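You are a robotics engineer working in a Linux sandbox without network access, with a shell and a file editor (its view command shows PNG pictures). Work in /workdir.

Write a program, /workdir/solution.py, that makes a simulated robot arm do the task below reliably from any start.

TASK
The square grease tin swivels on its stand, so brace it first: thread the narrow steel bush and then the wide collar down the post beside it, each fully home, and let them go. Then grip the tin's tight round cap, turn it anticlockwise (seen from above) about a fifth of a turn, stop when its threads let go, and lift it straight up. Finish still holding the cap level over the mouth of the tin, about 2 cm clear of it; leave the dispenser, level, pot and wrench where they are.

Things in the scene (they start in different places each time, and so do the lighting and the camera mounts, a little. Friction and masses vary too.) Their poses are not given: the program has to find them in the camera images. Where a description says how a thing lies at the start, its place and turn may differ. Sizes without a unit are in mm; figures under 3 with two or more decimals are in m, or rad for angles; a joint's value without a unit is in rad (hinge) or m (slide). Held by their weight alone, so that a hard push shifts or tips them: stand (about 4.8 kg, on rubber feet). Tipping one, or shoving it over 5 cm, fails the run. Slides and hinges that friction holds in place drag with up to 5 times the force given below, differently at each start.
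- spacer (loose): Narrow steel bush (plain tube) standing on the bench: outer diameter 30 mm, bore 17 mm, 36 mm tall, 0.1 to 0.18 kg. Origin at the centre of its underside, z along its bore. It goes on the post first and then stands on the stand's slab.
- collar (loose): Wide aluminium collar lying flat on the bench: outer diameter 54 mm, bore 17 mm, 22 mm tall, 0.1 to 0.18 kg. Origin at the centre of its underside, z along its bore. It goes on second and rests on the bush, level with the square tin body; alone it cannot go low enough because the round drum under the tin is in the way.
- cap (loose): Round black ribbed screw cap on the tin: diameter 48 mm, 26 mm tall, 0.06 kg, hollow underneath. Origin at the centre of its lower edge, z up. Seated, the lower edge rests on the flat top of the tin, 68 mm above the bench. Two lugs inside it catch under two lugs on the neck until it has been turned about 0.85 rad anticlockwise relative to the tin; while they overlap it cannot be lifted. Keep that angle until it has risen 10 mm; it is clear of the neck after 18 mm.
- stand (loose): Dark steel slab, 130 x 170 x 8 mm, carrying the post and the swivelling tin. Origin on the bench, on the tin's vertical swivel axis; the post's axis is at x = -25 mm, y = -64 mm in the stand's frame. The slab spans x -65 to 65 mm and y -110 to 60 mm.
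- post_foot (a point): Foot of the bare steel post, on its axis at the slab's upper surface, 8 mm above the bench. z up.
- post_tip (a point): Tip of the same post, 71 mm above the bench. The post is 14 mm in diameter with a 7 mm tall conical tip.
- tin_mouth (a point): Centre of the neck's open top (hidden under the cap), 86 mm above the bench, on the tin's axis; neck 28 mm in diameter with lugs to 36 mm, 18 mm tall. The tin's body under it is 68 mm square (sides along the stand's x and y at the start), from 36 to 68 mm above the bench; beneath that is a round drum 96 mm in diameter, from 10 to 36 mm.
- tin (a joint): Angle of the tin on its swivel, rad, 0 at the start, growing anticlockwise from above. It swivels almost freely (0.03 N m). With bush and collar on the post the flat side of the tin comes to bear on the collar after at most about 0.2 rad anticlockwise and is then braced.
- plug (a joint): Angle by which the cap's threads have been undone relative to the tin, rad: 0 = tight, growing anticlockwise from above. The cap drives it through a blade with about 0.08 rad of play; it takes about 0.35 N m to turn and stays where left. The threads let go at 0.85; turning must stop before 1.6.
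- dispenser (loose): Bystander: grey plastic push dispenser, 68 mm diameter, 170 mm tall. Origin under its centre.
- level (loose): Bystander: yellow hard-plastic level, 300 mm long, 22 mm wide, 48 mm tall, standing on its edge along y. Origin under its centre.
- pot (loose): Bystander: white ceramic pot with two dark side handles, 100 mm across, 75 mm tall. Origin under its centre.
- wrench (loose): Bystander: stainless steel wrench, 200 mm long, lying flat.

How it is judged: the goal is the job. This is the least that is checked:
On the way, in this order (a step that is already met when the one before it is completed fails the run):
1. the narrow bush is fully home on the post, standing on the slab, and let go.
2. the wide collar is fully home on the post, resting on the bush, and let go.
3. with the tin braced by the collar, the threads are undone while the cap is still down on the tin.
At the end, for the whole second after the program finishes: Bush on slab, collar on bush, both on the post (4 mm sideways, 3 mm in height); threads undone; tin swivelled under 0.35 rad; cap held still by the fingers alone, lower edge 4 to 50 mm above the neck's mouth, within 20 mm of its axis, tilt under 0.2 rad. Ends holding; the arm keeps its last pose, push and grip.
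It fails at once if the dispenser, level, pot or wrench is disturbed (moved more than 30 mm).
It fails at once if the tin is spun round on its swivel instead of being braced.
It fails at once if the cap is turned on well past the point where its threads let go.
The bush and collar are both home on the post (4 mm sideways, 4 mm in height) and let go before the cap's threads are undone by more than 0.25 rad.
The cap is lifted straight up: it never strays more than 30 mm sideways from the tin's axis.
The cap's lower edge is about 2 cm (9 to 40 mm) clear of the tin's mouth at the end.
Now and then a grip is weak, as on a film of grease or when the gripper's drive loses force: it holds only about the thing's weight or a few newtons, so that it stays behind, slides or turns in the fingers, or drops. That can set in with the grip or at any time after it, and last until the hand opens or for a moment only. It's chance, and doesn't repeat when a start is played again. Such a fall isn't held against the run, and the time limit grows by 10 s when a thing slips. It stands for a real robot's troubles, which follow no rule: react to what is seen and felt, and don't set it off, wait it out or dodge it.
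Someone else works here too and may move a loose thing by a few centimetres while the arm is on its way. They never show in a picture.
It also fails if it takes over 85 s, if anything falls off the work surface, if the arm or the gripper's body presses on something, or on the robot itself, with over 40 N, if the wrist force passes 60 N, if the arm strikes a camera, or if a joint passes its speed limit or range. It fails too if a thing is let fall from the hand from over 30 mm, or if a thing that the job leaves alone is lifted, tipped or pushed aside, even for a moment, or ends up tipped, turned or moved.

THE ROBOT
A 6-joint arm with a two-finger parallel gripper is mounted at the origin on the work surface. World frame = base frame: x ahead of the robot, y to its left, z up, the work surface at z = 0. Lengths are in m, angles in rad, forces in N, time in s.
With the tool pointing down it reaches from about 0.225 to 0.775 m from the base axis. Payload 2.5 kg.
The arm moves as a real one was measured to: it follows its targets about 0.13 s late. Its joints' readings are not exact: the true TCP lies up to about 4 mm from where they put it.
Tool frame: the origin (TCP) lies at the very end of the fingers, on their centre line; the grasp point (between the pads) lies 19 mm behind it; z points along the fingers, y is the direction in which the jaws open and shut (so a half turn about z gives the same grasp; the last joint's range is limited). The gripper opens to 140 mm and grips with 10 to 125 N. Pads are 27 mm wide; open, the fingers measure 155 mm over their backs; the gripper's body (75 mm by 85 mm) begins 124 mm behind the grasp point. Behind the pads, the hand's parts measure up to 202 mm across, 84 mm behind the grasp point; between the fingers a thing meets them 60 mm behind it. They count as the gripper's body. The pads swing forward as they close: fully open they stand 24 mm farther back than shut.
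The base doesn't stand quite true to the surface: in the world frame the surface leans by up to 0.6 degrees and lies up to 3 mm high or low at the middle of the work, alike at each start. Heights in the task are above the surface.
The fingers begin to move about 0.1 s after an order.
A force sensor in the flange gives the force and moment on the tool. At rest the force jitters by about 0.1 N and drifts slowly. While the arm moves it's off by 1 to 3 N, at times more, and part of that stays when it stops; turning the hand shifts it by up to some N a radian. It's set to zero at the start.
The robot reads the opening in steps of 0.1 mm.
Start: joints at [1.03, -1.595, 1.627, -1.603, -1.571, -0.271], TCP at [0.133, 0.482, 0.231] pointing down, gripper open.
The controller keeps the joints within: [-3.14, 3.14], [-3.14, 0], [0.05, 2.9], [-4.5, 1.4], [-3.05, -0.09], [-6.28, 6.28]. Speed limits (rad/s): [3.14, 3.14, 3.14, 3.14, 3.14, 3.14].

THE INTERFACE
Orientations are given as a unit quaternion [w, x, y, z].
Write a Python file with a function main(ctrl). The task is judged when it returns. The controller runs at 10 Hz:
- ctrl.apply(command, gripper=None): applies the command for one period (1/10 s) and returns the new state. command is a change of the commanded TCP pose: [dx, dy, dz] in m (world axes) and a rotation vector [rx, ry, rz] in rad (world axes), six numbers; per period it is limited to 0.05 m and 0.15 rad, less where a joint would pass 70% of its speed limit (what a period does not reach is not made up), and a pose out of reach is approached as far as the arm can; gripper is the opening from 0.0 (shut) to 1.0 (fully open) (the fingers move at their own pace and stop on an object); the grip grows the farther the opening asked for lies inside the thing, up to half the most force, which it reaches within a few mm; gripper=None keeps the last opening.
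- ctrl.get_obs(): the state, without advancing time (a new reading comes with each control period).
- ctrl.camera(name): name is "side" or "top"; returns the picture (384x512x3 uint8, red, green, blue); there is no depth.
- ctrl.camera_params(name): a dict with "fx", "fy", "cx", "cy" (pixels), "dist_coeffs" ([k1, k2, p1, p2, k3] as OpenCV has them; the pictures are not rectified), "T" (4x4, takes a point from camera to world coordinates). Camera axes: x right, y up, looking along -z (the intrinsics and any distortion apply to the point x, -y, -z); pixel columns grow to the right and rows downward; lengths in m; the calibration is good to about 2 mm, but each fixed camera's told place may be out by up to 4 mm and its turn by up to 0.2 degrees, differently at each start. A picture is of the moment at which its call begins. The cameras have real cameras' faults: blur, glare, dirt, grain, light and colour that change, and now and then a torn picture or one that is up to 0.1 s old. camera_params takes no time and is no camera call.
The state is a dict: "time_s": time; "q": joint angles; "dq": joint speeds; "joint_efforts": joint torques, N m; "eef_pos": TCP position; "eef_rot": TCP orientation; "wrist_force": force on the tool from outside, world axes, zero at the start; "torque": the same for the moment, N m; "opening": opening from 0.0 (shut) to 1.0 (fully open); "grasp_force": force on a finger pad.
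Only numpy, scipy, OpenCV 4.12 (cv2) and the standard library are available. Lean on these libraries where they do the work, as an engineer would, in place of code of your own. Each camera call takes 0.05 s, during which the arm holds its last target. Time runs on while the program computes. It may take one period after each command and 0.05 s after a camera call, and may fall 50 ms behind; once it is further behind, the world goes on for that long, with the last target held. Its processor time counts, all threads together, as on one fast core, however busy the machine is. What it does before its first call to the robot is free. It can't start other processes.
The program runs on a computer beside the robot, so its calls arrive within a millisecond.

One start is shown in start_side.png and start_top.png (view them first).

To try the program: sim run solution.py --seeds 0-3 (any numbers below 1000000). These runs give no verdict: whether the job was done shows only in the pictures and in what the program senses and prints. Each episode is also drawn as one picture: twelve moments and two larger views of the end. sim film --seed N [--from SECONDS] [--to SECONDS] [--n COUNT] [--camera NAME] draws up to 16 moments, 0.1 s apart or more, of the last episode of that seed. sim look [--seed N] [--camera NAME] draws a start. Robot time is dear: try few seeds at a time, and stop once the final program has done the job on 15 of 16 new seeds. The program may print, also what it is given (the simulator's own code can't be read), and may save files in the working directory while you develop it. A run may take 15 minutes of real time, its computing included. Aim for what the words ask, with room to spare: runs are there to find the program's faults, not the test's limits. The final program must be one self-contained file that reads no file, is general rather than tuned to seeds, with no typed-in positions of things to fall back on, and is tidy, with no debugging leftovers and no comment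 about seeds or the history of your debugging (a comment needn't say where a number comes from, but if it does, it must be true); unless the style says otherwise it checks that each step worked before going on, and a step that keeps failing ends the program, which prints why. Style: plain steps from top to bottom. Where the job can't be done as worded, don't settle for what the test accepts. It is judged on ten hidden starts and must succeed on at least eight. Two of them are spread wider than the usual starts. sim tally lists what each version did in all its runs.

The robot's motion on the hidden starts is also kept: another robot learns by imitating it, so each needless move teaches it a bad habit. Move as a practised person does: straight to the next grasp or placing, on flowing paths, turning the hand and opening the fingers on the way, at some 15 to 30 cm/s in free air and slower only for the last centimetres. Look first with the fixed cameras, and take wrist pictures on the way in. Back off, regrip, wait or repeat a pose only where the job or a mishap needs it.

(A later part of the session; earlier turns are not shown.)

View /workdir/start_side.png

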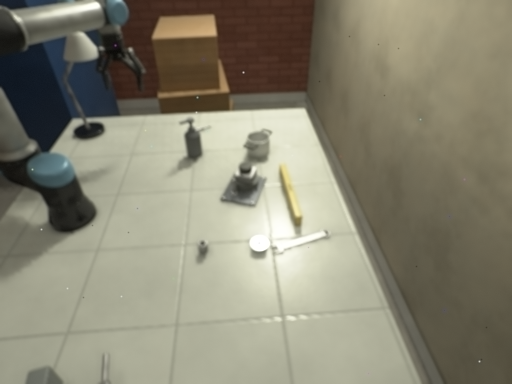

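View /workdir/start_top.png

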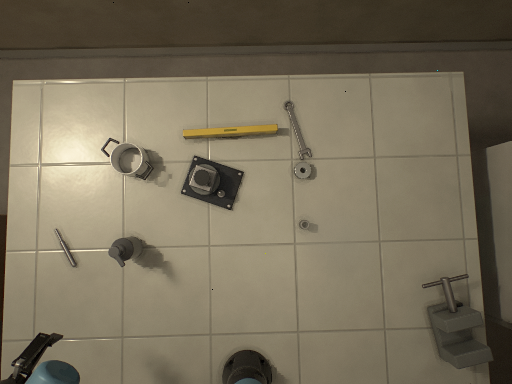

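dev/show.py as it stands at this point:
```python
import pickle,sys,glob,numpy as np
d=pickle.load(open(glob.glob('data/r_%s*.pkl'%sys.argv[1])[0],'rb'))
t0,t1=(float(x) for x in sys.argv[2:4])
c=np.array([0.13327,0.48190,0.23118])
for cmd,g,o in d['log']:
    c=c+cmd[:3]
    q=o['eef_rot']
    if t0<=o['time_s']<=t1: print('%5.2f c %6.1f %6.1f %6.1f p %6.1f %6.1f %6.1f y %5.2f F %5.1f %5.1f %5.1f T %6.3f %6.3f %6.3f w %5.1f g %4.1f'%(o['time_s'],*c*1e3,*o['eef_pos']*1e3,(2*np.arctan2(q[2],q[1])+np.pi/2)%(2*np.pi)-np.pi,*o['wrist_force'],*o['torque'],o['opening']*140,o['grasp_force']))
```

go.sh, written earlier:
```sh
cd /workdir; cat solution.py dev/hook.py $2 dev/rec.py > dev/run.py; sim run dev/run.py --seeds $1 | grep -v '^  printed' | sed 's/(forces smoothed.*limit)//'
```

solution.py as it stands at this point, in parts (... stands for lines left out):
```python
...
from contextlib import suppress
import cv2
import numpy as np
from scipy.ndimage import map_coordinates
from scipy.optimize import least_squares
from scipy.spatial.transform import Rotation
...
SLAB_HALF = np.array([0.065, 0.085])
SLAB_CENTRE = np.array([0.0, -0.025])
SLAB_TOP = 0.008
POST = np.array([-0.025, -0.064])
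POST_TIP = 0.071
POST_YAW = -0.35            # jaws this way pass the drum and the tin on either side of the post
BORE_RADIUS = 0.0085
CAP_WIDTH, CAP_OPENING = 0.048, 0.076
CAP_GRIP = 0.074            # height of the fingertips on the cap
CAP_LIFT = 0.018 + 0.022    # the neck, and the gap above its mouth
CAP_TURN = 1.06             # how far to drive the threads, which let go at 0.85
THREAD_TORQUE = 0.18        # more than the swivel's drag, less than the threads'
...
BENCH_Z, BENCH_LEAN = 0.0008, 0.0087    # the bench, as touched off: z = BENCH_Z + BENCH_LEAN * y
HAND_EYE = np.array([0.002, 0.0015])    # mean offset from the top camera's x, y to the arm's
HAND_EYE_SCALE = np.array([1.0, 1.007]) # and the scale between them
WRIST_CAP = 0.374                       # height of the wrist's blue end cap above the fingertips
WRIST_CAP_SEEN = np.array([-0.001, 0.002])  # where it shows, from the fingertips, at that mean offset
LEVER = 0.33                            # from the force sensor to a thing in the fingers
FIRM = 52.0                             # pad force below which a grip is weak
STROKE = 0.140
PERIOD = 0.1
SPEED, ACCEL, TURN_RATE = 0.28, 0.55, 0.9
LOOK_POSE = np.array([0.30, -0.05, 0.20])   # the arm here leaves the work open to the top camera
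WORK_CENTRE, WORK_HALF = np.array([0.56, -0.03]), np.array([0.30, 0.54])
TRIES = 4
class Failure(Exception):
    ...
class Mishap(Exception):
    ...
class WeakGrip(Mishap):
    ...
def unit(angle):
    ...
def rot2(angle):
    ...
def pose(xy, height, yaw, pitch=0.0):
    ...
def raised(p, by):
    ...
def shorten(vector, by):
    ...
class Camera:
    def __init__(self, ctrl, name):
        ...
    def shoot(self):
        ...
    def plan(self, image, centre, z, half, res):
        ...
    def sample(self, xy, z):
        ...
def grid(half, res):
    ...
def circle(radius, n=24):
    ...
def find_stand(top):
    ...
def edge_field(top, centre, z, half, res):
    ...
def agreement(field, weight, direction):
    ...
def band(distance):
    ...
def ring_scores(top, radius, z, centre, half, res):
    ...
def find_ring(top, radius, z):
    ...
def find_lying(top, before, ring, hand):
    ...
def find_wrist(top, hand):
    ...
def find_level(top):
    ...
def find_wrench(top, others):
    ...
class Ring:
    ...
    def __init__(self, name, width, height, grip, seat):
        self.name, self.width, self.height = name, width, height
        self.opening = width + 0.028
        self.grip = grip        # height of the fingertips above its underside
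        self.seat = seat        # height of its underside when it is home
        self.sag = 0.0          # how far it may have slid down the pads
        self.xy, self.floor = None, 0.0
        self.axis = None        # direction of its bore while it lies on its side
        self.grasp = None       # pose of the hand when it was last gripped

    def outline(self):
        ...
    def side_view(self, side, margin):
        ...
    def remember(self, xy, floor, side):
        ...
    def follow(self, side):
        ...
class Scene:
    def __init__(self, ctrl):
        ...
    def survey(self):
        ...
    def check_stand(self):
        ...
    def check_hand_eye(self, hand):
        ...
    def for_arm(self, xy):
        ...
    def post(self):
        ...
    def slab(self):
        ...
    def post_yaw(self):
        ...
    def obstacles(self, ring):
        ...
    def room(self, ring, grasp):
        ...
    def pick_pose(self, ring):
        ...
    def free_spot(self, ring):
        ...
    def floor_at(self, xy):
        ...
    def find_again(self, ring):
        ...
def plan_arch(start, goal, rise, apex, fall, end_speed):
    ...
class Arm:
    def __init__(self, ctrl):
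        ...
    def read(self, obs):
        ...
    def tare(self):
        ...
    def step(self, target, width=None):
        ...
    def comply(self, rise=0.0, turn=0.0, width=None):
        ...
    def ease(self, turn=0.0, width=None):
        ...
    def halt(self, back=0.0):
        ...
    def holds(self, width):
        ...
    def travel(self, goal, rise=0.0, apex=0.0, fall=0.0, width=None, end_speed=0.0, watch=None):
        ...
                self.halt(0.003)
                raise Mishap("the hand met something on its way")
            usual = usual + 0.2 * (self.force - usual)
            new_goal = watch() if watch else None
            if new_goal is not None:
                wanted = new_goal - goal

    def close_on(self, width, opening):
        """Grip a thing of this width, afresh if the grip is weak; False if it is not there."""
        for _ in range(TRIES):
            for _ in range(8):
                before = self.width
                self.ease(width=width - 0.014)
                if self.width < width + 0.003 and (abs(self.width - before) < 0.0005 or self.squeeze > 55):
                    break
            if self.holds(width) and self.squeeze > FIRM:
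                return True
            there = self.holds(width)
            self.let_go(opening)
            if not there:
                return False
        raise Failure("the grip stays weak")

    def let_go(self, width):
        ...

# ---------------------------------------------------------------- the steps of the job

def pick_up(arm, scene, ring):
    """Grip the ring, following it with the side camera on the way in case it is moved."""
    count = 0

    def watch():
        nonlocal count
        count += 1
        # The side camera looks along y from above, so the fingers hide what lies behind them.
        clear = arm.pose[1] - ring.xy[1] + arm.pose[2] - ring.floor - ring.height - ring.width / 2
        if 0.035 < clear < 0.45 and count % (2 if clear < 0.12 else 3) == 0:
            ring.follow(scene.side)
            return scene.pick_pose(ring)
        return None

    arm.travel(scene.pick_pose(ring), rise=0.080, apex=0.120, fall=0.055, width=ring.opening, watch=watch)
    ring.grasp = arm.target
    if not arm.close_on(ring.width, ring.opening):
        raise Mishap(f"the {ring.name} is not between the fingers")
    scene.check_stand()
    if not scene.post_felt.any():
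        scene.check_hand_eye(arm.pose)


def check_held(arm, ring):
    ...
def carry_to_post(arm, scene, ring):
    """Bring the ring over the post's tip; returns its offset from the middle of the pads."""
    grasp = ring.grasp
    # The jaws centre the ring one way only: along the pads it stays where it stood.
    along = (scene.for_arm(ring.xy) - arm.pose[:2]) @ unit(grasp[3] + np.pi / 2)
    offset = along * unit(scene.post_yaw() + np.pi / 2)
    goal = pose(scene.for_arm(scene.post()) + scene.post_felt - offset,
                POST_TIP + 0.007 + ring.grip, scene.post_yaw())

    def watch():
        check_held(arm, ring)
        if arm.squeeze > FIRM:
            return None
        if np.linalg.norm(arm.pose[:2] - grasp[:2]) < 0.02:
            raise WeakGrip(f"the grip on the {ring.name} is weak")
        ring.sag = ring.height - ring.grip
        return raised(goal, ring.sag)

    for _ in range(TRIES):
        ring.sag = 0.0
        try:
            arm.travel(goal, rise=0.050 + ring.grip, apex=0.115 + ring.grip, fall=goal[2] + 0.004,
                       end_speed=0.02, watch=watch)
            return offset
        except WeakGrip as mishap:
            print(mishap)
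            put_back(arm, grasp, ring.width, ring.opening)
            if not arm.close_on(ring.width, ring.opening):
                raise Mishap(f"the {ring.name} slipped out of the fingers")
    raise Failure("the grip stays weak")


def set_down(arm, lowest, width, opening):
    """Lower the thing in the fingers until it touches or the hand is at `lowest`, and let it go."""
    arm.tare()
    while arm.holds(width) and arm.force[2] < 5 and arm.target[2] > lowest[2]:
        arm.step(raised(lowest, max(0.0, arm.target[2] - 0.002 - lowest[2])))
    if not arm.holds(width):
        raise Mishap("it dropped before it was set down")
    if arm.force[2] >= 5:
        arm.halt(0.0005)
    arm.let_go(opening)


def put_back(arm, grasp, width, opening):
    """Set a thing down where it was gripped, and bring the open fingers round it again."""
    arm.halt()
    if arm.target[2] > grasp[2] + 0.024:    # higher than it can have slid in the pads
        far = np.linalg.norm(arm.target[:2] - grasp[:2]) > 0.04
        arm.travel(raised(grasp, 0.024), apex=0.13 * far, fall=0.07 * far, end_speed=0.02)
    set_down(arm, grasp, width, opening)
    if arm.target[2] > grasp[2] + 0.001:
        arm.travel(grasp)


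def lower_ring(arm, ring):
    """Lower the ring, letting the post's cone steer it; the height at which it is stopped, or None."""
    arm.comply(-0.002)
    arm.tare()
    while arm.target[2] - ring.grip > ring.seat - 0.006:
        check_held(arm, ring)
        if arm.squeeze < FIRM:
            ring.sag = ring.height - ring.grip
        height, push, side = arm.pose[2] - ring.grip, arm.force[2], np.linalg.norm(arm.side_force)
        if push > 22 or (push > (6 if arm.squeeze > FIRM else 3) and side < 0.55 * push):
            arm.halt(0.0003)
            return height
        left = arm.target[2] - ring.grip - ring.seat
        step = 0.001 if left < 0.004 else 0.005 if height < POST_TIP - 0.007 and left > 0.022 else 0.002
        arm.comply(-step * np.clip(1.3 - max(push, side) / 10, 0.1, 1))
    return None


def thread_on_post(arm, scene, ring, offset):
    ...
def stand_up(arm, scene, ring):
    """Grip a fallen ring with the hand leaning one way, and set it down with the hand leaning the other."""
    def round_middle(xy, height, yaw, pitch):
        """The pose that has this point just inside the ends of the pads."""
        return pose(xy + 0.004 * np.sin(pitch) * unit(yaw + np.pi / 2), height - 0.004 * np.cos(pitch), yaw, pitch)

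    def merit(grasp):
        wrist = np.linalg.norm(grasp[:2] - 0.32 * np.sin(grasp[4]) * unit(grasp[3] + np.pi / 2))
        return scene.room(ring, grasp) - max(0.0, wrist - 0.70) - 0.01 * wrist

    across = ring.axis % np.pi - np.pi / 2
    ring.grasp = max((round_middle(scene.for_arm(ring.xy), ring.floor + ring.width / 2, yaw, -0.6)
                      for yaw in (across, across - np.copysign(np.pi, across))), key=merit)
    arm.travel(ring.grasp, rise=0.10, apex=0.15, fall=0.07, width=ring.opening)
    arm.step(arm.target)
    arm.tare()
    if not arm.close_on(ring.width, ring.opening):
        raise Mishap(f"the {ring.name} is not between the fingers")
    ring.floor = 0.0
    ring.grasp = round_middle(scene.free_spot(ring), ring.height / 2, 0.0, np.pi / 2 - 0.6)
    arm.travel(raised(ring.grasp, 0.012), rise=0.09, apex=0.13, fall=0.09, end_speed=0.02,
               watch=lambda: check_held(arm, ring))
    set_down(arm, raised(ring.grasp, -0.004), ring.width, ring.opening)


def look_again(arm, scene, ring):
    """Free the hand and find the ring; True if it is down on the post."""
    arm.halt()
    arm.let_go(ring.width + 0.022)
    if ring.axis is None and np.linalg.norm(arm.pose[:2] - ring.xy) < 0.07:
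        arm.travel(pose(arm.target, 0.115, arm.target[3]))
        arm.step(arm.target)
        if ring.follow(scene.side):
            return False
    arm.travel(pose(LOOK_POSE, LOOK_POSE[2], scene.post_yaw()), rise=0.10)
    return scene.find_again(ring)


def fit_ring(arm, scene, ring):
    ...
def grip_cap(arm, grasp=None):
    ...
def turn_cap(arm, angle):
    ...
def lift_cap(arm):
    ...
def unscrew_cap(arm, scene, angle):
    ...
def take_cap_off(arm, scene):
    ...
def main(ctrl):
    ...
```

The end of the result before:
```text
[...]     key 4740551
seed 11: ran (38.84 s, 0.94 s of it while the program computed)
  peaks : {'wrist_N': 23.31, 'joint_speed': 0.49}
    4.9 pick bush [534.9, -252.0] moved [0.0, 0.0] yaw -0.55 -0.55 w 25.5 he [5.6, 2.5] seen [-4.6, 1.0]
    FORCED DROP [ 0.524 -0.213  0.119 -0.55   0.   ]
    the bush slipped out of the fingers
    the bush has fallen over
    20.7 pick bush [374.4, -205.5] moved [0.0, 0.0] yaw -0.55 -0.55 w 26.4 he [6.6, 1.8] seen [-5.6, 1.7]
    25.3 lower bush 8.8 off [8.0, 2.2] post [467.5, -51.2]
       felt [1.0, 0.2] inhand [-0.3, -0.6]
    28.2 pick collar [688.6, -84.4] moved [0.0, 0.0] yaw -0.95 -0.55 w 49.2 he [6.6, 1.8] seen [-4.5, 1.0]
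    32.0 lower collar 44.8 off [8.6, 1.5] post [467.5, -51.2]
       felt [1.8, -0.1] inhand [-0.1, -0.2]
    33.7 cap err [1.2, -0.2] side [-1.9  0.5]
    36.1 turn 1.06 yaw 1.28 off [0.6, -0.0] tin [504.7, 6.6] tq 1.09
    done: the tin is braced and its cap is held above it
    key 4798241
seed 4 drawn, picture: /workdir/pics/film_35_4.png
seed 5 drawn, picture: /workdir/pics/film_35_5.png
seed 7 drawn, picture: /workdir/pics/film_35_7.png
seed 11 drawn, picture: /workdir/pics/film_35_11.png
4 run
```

```bash
cd /workdir; sim film --seed 7 --from 6 --to 13.5 --n 12 | tail -1;  sim film --seed 5 --from 11 --to 20 --n 16| tail -1; python3 dev/show.py 4826 12 18.5; ls -la data/r_4715*; ls -t pics | head -3
```

```text
picture: /workdir/pics/part_0_7.png
picture: /workdir/pics/part_1_5.png
12.01 c  588.3 -132.1   11.3 p  588.2 -132.1   12.9 y  0.77 F  -2.0   0.0  -1.3 T  0.854  0.855 -0.121 w  58.0 g  0.0
12.11 c  588.3 -132.1   11.3 p  588.2 -132.1   11.6 y  0.77 F  -1.7  -0.5  -1.5 T  0.860  0.857 -0.147 w  58.0 g  0.0
12.21 c  588.3 -132.1   11.3 p  588.4 -132.0   11.5 y  0.77 F  -2.3  -0.2  -1.1 T  0.876  0.855 -0.133 w  35.7 g  0.0
12.31 c  588.3 -132.1   11.3 p  588.5 -132.2   11.8 y  0.77 F  -2.9  -0.9   1.8 T  0.416  0.573 -0.239 w  25.1 g 63.8
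12.41 c  588.3 -132.1   14.1 p  588.4 -132.2   11.9 y  0.77 F  -2.2  -1.0  -2.3 T  0.971  0.974 -0.156 w  25.1 g 63.5
12.51 c  588.3 -132.1   22.3 p  588.1 -132.0   14.0 y  0.77 F  -3.0  -0.6  -3.9 T  1.108  1.114 -0.182 w  25.1 g 63.5
12.61 c  588.3 -132.1   35.9 p  588.1 -132.0   20.9 y  0.77 F  -3.2  -0.1  -4.0 T  1.089  1.102 -0.183 w  25.1 g 63.5
12.71 c  588.3 -132.1   55.1 p  588.1 -132.0   33.0 y  0.77 F  -3.3   0.0  -5.4 T  1.175  1.118 -0.183 w  25.1 g 63.5
12.81 c  588.3 -132.1   77.3 p  588.3 -132.0   50.3 y  0.77 F  -2.0  -0.3  -4.5 T  1.132  1.089 -0.161 w  25.1 g 63.5
12.91 c  587.9 -132.1   94.6 p  588.5 -132.1   70.6 y  0.77 F  -2.4  -0.6  -4.4 T  1.053  1.004 -0.164 w  25.1 g 63.5
13.01 c  581.3 -132.6  107.6 p  587.4 -132.2   88.6 y  0.77 F  -3.7  -0.8  -2.8 T  1.045  0.960 -0.142 w  25.1 g 63.5
13.11 c  567.2 -133.6  117.5 p  581.8 -132.5  102.4 y  0.75 F  -1.9   0.5  -5.0 T  1.113  0.946 -0.119 w  25.1 g 63.5
13.21 c  554.1 -134.5  122.3 p  571.0 -133.5  112.8 y  0.73 F  -2.5  -0.1  -4.0 T  0.913  0.826 -0.090 w  25.1 g 63.5
13.31 c  542.8 -135.3  125.0 p  558.7 -134.6  119.4 y  0.69 F  -1.7   0.2  -3.4 T  0.825  0.681 -0.048 w  25.1 g 63.5
13.41 c  532.6 -136.0  126.7 p  547.0 -135.5  123.1 y  0.65 F  -2.1   0.1  -1.7 T  0.726  0.584 -0.074 w  25.1 g 63.5
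13.51 c  523.1 -136.7  127.8 p  536.2 -136.2  125.2 y  0.61 F  -1.4  -1.7  -1.5 T  0.565  0.447 -0.063 w  25.1 g 63.5
13.61 c  514.0 -137.3  128.6 p  526.3 -136.9  126.6 y  0.58 F  -1.5  -0.1  -0.9 T  0.338  0.310 -0.034 w  25.1 g 63.5
13.71 c  505.4 -137.9  129.1 p  516.8 -137.5  127.5 y  0.54 F  -0.9  -0.3  -2.3 T  0.258  0.152 -0.017 w  25.1 g 63.5
13.81 c  496.9 -138.5  129.4 p  507.9 -138.0  128.1 y  0.50 F  -0.2  -2.0  -1.8 T  0.036  0.016  0.026 w  25.1 g 63.5
13.91 c  488.5 -139.1  129.5 p  499.2 -138.6  128.5 y  0.46 F   0.0  -1.2  -0.8 T -0.188 -0.040  0.021 w  25.1 g 63.5
14.01 c  480.2 -139.7  129.5 p  490.7 -139.1  128.7 y  0.42 F   0.6  -0.8  -0.6 T -0.335 -0.188  0.037 w  25.1 g 63.5
14.11 c  471.8 -140.3  129.4 p  482.2 -139.7  128.7 y  0.38 F  -0.9  -1.5  -0.7 T -0.587 -0.207  0.066 w  25.1 g 63.5
14.21 c  463.4 -140.9  129.1 p  473.8 -140.2  128.6 y  0.34 F   1.3  -1.4  -0.3 T -0.790 -0.325  0.077 w  25.1 g 63.5
14.31 c  454.7 -141.5  128.6 p  465.2 -140.8  128.4 y  0.30 F   1.3  -1.6  -0.9 T -0.955 -0.316  0.069 w  25.1 g 63.5
14.41 c  445.7 -142.1  127.8 p  456.5 -141.4  127.9 y  0.26 F   1.7  -3.3  -0.1 T -1.199 -0.301  0.106 w  25.1 g 63.5
14.51 c  436.2 -142.8  126.7 p  447.6 -142.0  127.2 y  0.22 F   1.1  -3.0  -0.6 T -1.376 -0.327  0.102 w  25.1 g 63.5
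14.61 c  426.0 -143.5  125.0 p  438.2 -142.6  126.2 y  0.18 F   1.8  -3.5  -0.2 T -1.539 -0.367  0.083 w  25.1 g 63.5
14.71 c  414.8 -144.3  122.4 p  428.1 -143.3  124.6 y  0.14 F   1.3  -3.7  -0.2 T -1.793 -0.270  0.147 w  25.1 g 63.5
14.81 c  401.7 -145.2  117.7 p  417.0 -144.2  122.0 y  0.10 F  -0.1  -5.9  -0.7 T -1.875 -0.191  0.119 w  25.1 g 63.5
14.91 c  387.5 -146.2  108.0 p  404.5 -145.3  117.3 y  0.06 F   0.4  -6.4  -1.7 T -2.072 -0.160  0.167 w  25.1 g 63.5
15.01 c  380.6 -146.7   95.1 p  391.9 -146.4  108.9 y  0.03 F   0.2  -4.3  -0.8 T -2.246  0.002  0.297 w  25.1 g 63.5
15.11 c  380.0 -146.7   78.2 p  383.9 -147.0   97.1 y  0.01 F  -2.1  -5.2  -1.9 T -2.282  0.092  0.345 w  25.1 g 63.5
15.21 c  380.0 -146.7   57.8 p  381.1 -147.2   81.5 y  0.00 F  -1.9  -6.0  -1.4 T -2.224  0.039  0.255 w  25.1 g 63.5
15.31 c  380.0 -146.7   42.2 p  380.3 -147.1   63.4 y  0.00 F  -0.0  -5.6  -2.8 T -2.293 -0.014  0.177 w  25.1 g 63.5
15.41 c  380.0 -146.7   32.0 p  380.1 -146.8   47.4 y -0.00 F  -0.1  -4.9  -2.3 T -2.311  0.011  0.173 w  25.1 g 63.5
15.51 c  380.0 -146.7   27.2 p  380.0 -146.7   36.0 y -0.00 F  -0.1  -5.2  -3.5 T -2.362 -0.022  0.162 w  25.1 g 63.5
15.61 c  380.0 -146.7   25.2 p  380.0 -146.7   29.5 y -0.00 F  -0.6  -4.7  -2.5 T -2.316 -0.036  0.161 w  25.1 g 63.5
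15.71 c  380.0 -146.7   23.2 p  380.0 -146.7   26.1 y -0.00 F  -0.3  -5.6  -2.0 T -2.306  0.007  0.204 w  25.1 g 63.5
15.81 c  380.0 -146.7   21.2 p  380.0 -146.7   23.8 y -0.00 F   0.1  -4.8  -1.5 T -2.226 -0.012  0.149 w  25.1 g 63.5
15.91 c  380.0 -146.7   19.2 p  380.0 -146.7   21.7 y -0.00 F  -1.1  -5.1  -1.2 T -2.237  0.035  0.204 w  25.1 g 63.5
16.01 c  380.0 -146.7   17.2 p  380.0 -146.8   19.7 y  0.00 F  -0.6  -5.6  -1.1 T -2.277  0.036  0.219 w  25.1 g 63.5
16.11 c  380.0 -146.7   15.2 p  380.0 -146.7   17.7 y -0.00 F  -0.5  -4.9  -1.2 T -2.253  0.009  0.185 w  25.1 g 63.5
16.21 c  380.0 -146.7   13.2 p  380.0 -146.7   15.7 y -0.00 F   0.3  -5.5  -1.4 T -2.272 -0.031  0.181 w  25.1 g 63.5
16.31 c  380.0 -146.7   11.2 p  380.1 -146.6   14.2 y -0.00 F  -1.2  -8.6  20.4 T  3.220  0.062  0.554 w  25.1 g 64.7
16.41 c  380.1 -146.6   14.7 p  380.2 -146.2   14.0 y -0.00 F  -1.8  -8.9  29.1 T  5.759  0.049  0.684 w  25.1 g 65.1
16.51 c  380.1 -146.6   14.7 p  380.2 -146.3   14.5 y -0.00 F   1.1  -4.5   5.5 T -0.136 -0.181  0.100 w  25.1 g 63.7
16.61 c  380.1 -146.6   14.7 p  380.1 -146.6   14.5 y -0.00 F   0.7  -5.4  -0.1 T -1.882 -0.058  0.139 w  47.4 g  0.0
16.71 c  380.1 -146.7   14.5 p  380.1 -146.6   14.6 y -0.00 F   0.7  -4.8   0.1 T -1.879 -0.048  0.130 w  58.0 g  0.0
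16.81 c  380.1 -146.7   14.5 p  380.1 -146.6   14.6 y  0.00 F   0.3  -5.5   0.4 T -1.875 -0.023  0.166 w  58.0 g  0.0
16.91 c  380.1 -146.7   17.2 p  380.1 -146.6   14.9 y -0.00 F   0.3  -5.1  -0.0 T -1.903 -0.019  0.158 w  52.0 g  0.0
17.01 c  380.1 -146.7   25.3 p  380.1 -146.6   17.5 y -0.00 F   0.5  -4.5   0.3 T -1.967 -0.004  0.178 w  52.0 g  0.0
17.11 c  380.1 -146.7   38.8 p  380.0 -146.5   24.4 y -0.00 F   0.2  -5.0  -1.0 T -1.977 -0.001  0.183 w  52.0 g  0.0
17.21 c  380.1 -146.7   57.8 p  380.1 -146.6   36.5 y -0.00 F   0.8  -5.2  -3.2 T -2.014 -0.082  0.167 w  52.0 g  0.0
17.31 c  380.1 -146.7   82.1 p  380.1 -146.7   53.9 y -0.00 F  -0.3  -6.2   0.4 T -2.001 -0.048  0.160 w  52.0 g  0.0
17.41 c  380.0 -146.6  108.8 p  380.2 -146.9   76.3 y -0.00 F   0.0  -4.1  -0.2 T -1.992 -0.059  0.169 w  52.0 g  0.0
17.51 c  379.0 -145.3  130.6 p  380.2 -147.0  101.0 y -0.01 F   0.3  -6.6  -1.1 T -2.048 -0.098  0.115 w  52.0 g  0.0
17.61 c  377.1 -143.0  146.9 p  379.4 -146.1  123.3 y -0.03 F  -1.4  -5.4  -0.7 T -1.864 -0.001  0.128 w  52.0 g  0.0
17.71 c  374.7 -140.1  159.7 p  377.6 -144.0  141.4 y -0.07 F  -0.2  -5.2  -1.7 T -1.726  0.088  0.148 w  52.0 g  0.0
17.81 c  371.6 -136.4  170.6 p  375.3 -141.0  155.7 y -0.11 F  -2.0  -4.1  -1.3 T -1.595  0.160  0.142 w  52.0 g  0.0
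17.91 c  367.7 -131.7  180.0 p  372.3 -137.3  167.3 y -0.15 F   0.4  -4.8   0.1 T -1.438  0.126  0.110 w  52.0 g  0.0
18.01 c  362.9 -125.9  187.8 p  368.5 -132.7  177.1 y -0.19 F   0.1  -3.6   0.8 T -1.333  0.163  0.105 w  52.0 g  0.0
18.11 c  357.3 -119.1  193.7 p  364.0 -127.1  185.3 y -0.23 F   0.8  -2.5   1.0 T -1.181  0.205  0.106 w  52.0 g  0.0
18.21 c  350.8 -111.3  197.7 p  358.6 -120.5  191.6 y -0.27 F  -1.4  -4.0   1.7 T -1.052  0.267  0.133 w  52.0 g  0.0
18.31 c  343.7 -102.7  199.7 p  352.3 -112.8  196.0 y -0.31 F  -1.4  -1.3   0.5 T -0.810  0.171  0.057 w  52.0 g  0.0
18.41 c  335.8  -93.2  200.0 p  345.3 -104.3  198.4 y -0.35 F   0.6  -2.1   1.8 T -0.680  0.137  0.062 w  52.0 g  0.0
-rw-r--r-- 1 agent agent 15457117 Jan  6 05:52 data/r_4715036.pkl
part_1_5.png
part_0_7.png
film_35_11.png
```

View /workdir/pics/part_0_7.png

View /workdir/pics/part_1_5.png

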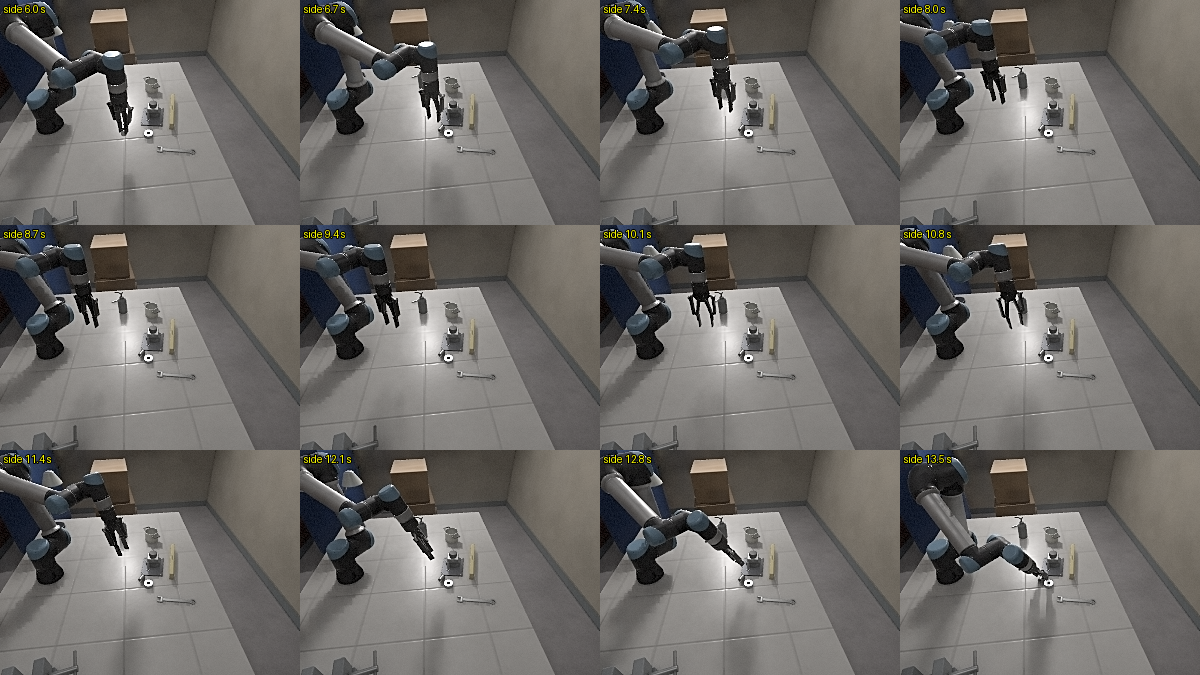

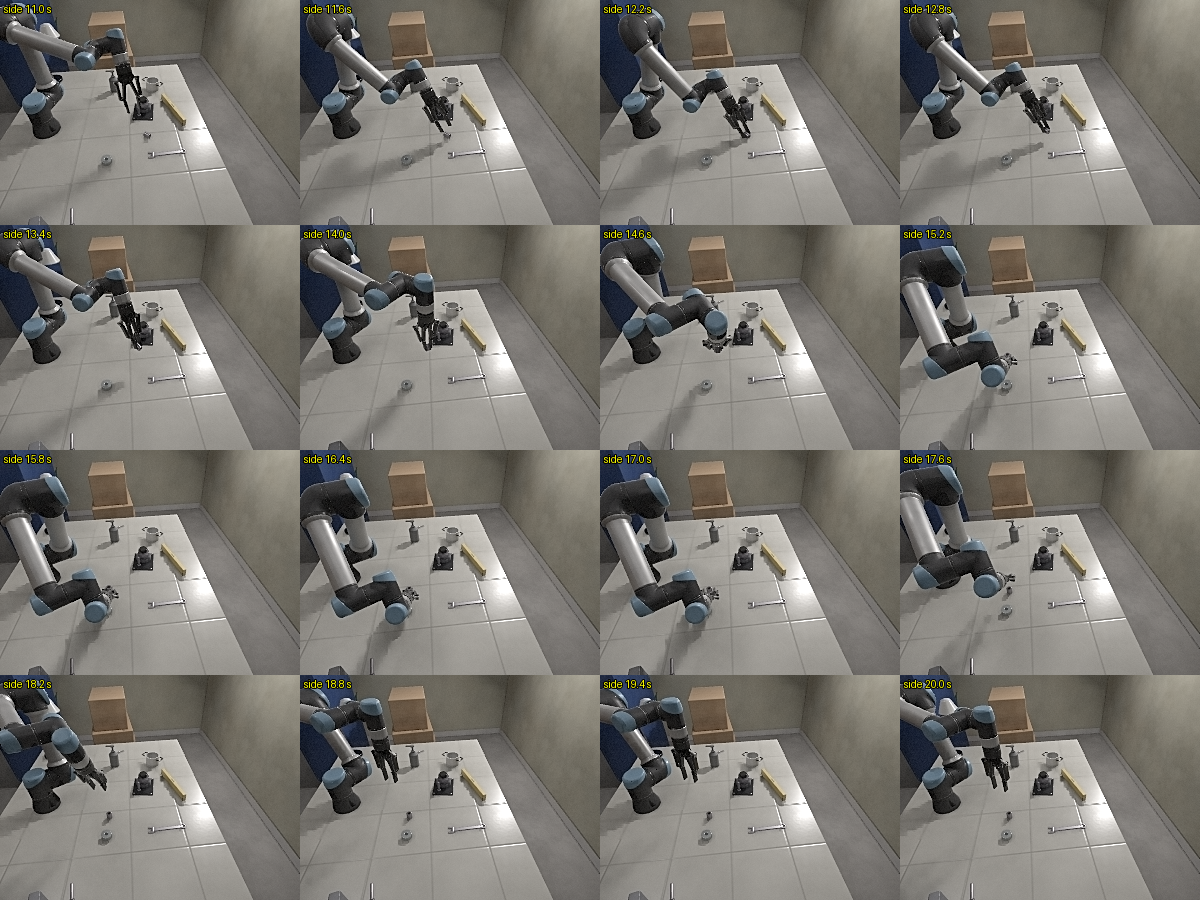

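```bash
cd /workdir; python3 - <<'E'
s=open('solution.py').read()
def rep(a,b):
    global s
    assert s.count(a)==1,(a,s.count(a));s=s.replace(a,b)
def cut(a,b,new):
    global s
    i=s.index(a);j=s.index(b,i);s=s[:i]+new+s[j:]
rep('''    def close_on(self, width, opening):
        """Grip a thing of this width, afresh if the grip is weak; False if it is not there."""
        for _ in range(TRIES):
''','''    def feel_down(self, lowest):
        """Creep down to the pose `lowest`, stopping short if the hand or its load touches."""
        self.tare()
        while self.target[2] > lowest[2] + 1e-4:
            self.step(raised(lowest, max(0.0, self.target[2] - 0.002 - lowest[2])))
            if self.force[2] > 5:
                self.halt(0.001)
                return

    def close_on(self, width, opening):
        """Grip a thing of this width, afresh if the grip is weak; False if it is not there."""
        for _ in range(TRIES):
            self.tare()
''')
cut("def set_down","def lower_ring",'''def put_back(arm, grasp, width, opening):
    """Set a thing down where it was gripped, and bring the open fingers round it again."""
    arm.halt()
    if arm.target[2] > grasp[2] + 0.024:    # higher than it can have slid in the pads
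        far = np.linalg.norm(arm.target[:2] - grasp[:2]) > 0.04
        arm.travel(raised(grasp, 0.024), apex=0.13 * far, fall=0.07 * far, end_speed=0.02)
    if arm.holds(width):
        arm.feel_down(grasp)
    if not arm.holds(width):
        raise Mishap("it dropped before it was set down")
    arm.let_go(opening)
    if arm.target[2] > grasp[2] + 0.001:
        arm.travel(grasp)


''')
rep('''    arm.travel(ring.grasp, rise=0.10, apex=0.15, fall=0.07, width=ring.opening)
    arm.step(arm.target)
    arm.tare()
''','''    arm.travel(raised(ring.grasp, 0.025), rise=0.10, apex=0.15, fall=0.08, width=ring.opening, end_speed=0.02)
    arm.feel_down(ring.grasp)
''')
rep('''    set_down(arm, raised(ring.grasp, -0.004), ring.width, ring.opening)
''','''    arm.feel_down(raised(ring.grasp, -0.004))
''')
rep("raised(ring.grasp, 0.012), rise","raised(ring.grasp, 0.014), rise")
rep('''        arm.step(arm.target)
    arm.tare()
    if not arm.close_on(CAP''','''        arm.step(arm.target)
    if not arm.close_on(CAP''')
rep('''    count = 0

    def watch():''','''    count = 0

    def goal():
        grasp = scene.pick_pose(ring)
        return grasp if scene.room(ring, grasp) > 0.005 else raised(grasp, 0.035)   # then felt for

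    def watch():''')
rep("            return scene.pick_pose(ring)\n","            return goal()\n")
rep('''    arm.travel(scene.pick_pose(ring), rise=0.080, apex=0.120, fall=0.055, width=ring.opening, watch=watch)
''','''    arm.travel(goal(), rise=0.080, apex=0.120, fall=0.055, width=ring.opening, watch=watch)
    arm.feel_down(scene.pick_pose(ring))
''')
rep('''    goal = pose(scene.for_arm(scene.post()) + scene.post_felt - offset,
                POST_TIP + 0.007 + ring.grip, scene.post_yaw())
''','''    short = grasp[2] - ring.floor - ring.grip
    goal = pose(scene.for_arm(scene.post()) + scene.post_felt - offset,
                POST_TIP + 0.007 + ring.grip + short, scene.post_yaw())
''')
rep("        ring.sag = 0.0\n        try","        ring.sag = short\n        try")
rep("how far it may have slid down the pads","how much lower than that it may hang in the pads")
open('solution.py','w').write(s)
E
cat > dev/d1.py <<'E'
_WHO=('bush','collar');_AT={4715036:14,4814323:13,4957457:12,4719160:19,4878235:16}
E
bash dev/go.sh 7,2,3,1,0 "dev/d1.py dev/drop.py"
```

```text
seed 7: ran (43.88 s, 0.93 s of it while the program computed)
  peaks : {'wrist_N': 20.56, 'joint_speed': 0.42}
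    4.8 pick bush [396.5, -322.1] moved [0.0, 0.0] yaw -0.54 -0.54 w 26.0 he [2.7, 1.6] seen [-1.7, 1.9]
    FORCED DROP [ 0.484 -0.198  0.129 -0.541  0.   ]
    the bush slipped out of the fingers
    the bush has fallen over
    25.2 pick bush [378.5, -208.9] moved [0.0, 0.0] yaw -0.54 -0.54 w 26.6 he [3.2, 0.9] seen [-2.2, 2.6]
    30.1 lower bush 8.9 off [3.5, 1.8] post [595.9, -28.8]
       felt [0.3, 0.8] inhand [-0.1, -0.2]
    32.6 pick collar [585.9, -150.8] moved [0.0, 0.0] yaw -0.54 -0.54 w 49.2 he [3.2, 0.9] seen [-2.5, 1.4]
    FORCED DROP [ 0.598 -0.042  0.109 -0.541  0.   ]
    the collar slipped out of the fingers
    39.1 cap err [0.1, 0.4] side [-4.5  0.6]
    41.2 turn 1.06 yaw 1.34 off [-1.3, 2.1] tin [632.6, 29.3] tq 0.5
    done: the tin is braced and its cap is held above it
    key 4715036
seed 2: ran (48.88 s, 0.97 s of it while the program computed)
  peaks : {'wrist_N': 50.17, 'joint_speed': 0.45}; upsets: ['spacer was moved 19 mm at 3.2 s']
    4.5 pick bush [595.5, -129.9] moved [16.0, -8.0] yaw -0.64 -0.64 w 26.2 he [0.3, 2.7] seen [0.7, 0.8]
    FORCED DROP [ 0.516 -0.034  0.129 -0.638  0.   ]
    the bush slipped out of the fingers
    the bush has fallen over
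    22.7 pick bush [379.6, -207.0] moved [0.0, 0.0] yaw -0.64 -0.64 w 26.0 he [1.6, 1.2] seen [-0.6, 2.3]
    27.5 lower bush 8.8 off [2.2, 1.5] post [471.0, 13.6]
       felt [0.3, -0.0] inhand [-0.2, -0.3]
    30.7 pick collar [527.7, -253.5] moved [0.0, 0.0] yaw -0.74 -0.64 w 50.7 he [1.6, 1.2] seen [0.3, 0.6]
    FORCED DROP [ 0.504 -0.132  0.119 -0.689  0.   ]
    the collar slipped out of the fingers
    38.3 pick collar [484.6, -57.8] moved [0.0, 0.0] yaw -0.64 -0.64 w 51.6 he [1.6, 1.2] seen [0.9, 1.3]
    42.1 lower collar 42.4 off [0.3, -0.2] post [471.0, 13.6]
       felt [-1.4, -1.6] inhand [-0.1, -0.2]
    43.8 cap err [-0.7, -0.7] side [-5.6  0.8]
    46.2 turn 1.06 yaw 1.29 off [-2.6, 0.9] tin [513.1, 67.9] tq 1.02
    done: the tin is braced and its cap is held above it
    key 4814323
seed 3: ran (48.12 s, 0.97 s of it while the program computed)
  peaks : {'wrist_N': 22.27, 'joint_speed': 0.38}; upsets: ['spacer was moved 25 mm at 3.0 s']
    4.9 pick bush [659.7, -165.8] moved [-12.0, 21.0] yaw -0.3 -0.3 w 25.5 he [1.3, 4.0] seen [-0.3, -0.5]
    FORCED DROP [ 0.621 -0.084  0.129 -0.295  0.   ]
    the bush slipped out of the fingers
    the bush has fallen over
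    22.3 pick bush [378.5, -208.1] moved [0.0, 0.0] yaw -0.3 -0.3 w 26.7 he [3.0, 2.0] seen [-2.0, 1.5]
    27.1 lower bush 9.1 off [3.5, 4.1] post [592.1, -29.3]
       felt [0.1, 1.2] inhand [-0.3, -1.1]
    30.6 pick collar [566.0, -387.4] moved [0.0, 0.0] yaw -0.3 -0.3 w 50.2 he [3.0, 2.0] seen [-0.5, -1.6]
    FORCED DROP [ 0.577 -0.288  0.115 -0.295  0.   ]
    the collar slipped out of the fingers
    37.4 pick collar [593.4, -228.4] moved [0.0, 0.0] yaw 0.4 -0.3 w 49.9 he [3.0, 2.0] seen [-1.1, -0.2]
    41.2 lower collar 45.2 off [3.3, 2.5] post [592.1, -29.3]
       felt [0.4, 1.1] inhand [0.1, 0.4]
    42.9 cap err [0.2, 0.6] side [-4.6  0.2]
    45.4 turn 1.06 yaw 1.36 off [-0.7, 1.2] tin [613.5, 36.0] tq 1.04
    done: the tin is braced and its cap is held above it
    key 4957457
seed 1: ran (54.23 s, 0.93 s of it while the program computed)
  peaks : {'wrist_N': 38.21, 'joint_speed': 0.33}
    4.8 pick bush [543.5, -269.6] moved [0.0, 0.0] yaw -0.04 -0.04 w 26.7 he [5.4, -1.9] seen [-4.4, 5.4]
    FORCED DROP [ 0.624  0.008  0.125 -0.04   0.   ]
    the bush slipped out of the fingers
    the bush has fallen over
    26.5 pick bush [374.4, -198.7] moved [0.0, 0.0] yaw -0.04 -0.04 w 25.5 he [5.8, -3.0] seen [-4.8, 6.5]
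    31.8 lower bush 9.1 off [8.7, -0.6] post [636.5, 72.7]
       felt [2.8, 1.1] inhand [-0.0, -0.8]
    35.3 pick collar [642.1, -284.2] moved [0.0, 0.0] yaw -0.04 -0.04 w 50.3 he [5.8, -3.0] seen [-3.9, 4.9]
    FORCED DROP [ 0.646  0.002  0.115 -0.04   0.   ]
    the collar slipped out of the fingers
    42.8 pick collar [647.4, -31.1] moved [0.0, 0.0] yaw -0.04 -0.04 w 50.6 he [5.8, -3.0] seen [-5.0, 4.8]
    the grip on the collar is weak
    47.3 lower collar 44.8 off [9.1, -1.6] post [636.5, 72.7]
       felt [3.3, 1.0] inhand [0.0, 0.1]
    49.0 cap err [1.9, 0.6] side [-0.7  0.1]
    51.5 turn 1.06 yaw 1.34 off [1.4, -1.2] tin [640.8, 141.3] tq 1.16
    done: the tin is braced and its cap is held above it
    key 4719160
seed 0: ran (27.7 s, 0.15 s of it while the program computed)
  peaks : {'wrist_N': 17.19, 'joint_speed': 0.26}
    4.5 pick bush [605.7, -82.5] moved [0.0, 0.0] yaw -0.45 -0.45 w 26.7 he [-0.1, 0.7] seen [1.1, 2.8]
    FORCED DROP [ 0.555  0.103  0.123 -0.45   0.   ]
    the bush slipped out of the fingers
    10.8 pick collar [447.5, -173.6] moved [0.0, 0.0] yaw -0.45 -0.45 w 50.6 he [0.6, -0.9] seen [0.4, 4.4]
    FORCED DROP [ 0.509  0.021  0.119 -0.45   0.   ]
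    the collar slipped out of the fingers
    17.5 pick collar [528.9, 59.6] moved [0.0, 0.0] yaw -0.15 -0.45 w 49.8 he [1.7, -1.9] seen [-0.7, 5.4]
    21.0 lower collar 45.2 off [-0.0, -0.1] post [543.8, 136.6]
       felt [-2.1, 0.1] inhand [-0.3, -0.7]
    22.7 cap err [-1.7, 0.5] side [-11.4   1. ]
    25.0 turn 1.06 yaw 1.34 off [-4.2, 1.7] tin [575.1, 197.8] tq 0.91
    done: the tin is braced and its cap is held above it
    key 4878235
seed 0 drawn, picture: /workdir/pics/film_40_0.png
seed 1 drawn, picture: /workdir/pics/film_40_1.png
seed 2 drawn, picture: /workdir/pics/film_40_2.png
seed 3 drawn, picture: /workdir/pics/film_40_3.png
seed 7 drawn, picture: /workdir/pics/film_40_7.png
5 run
```

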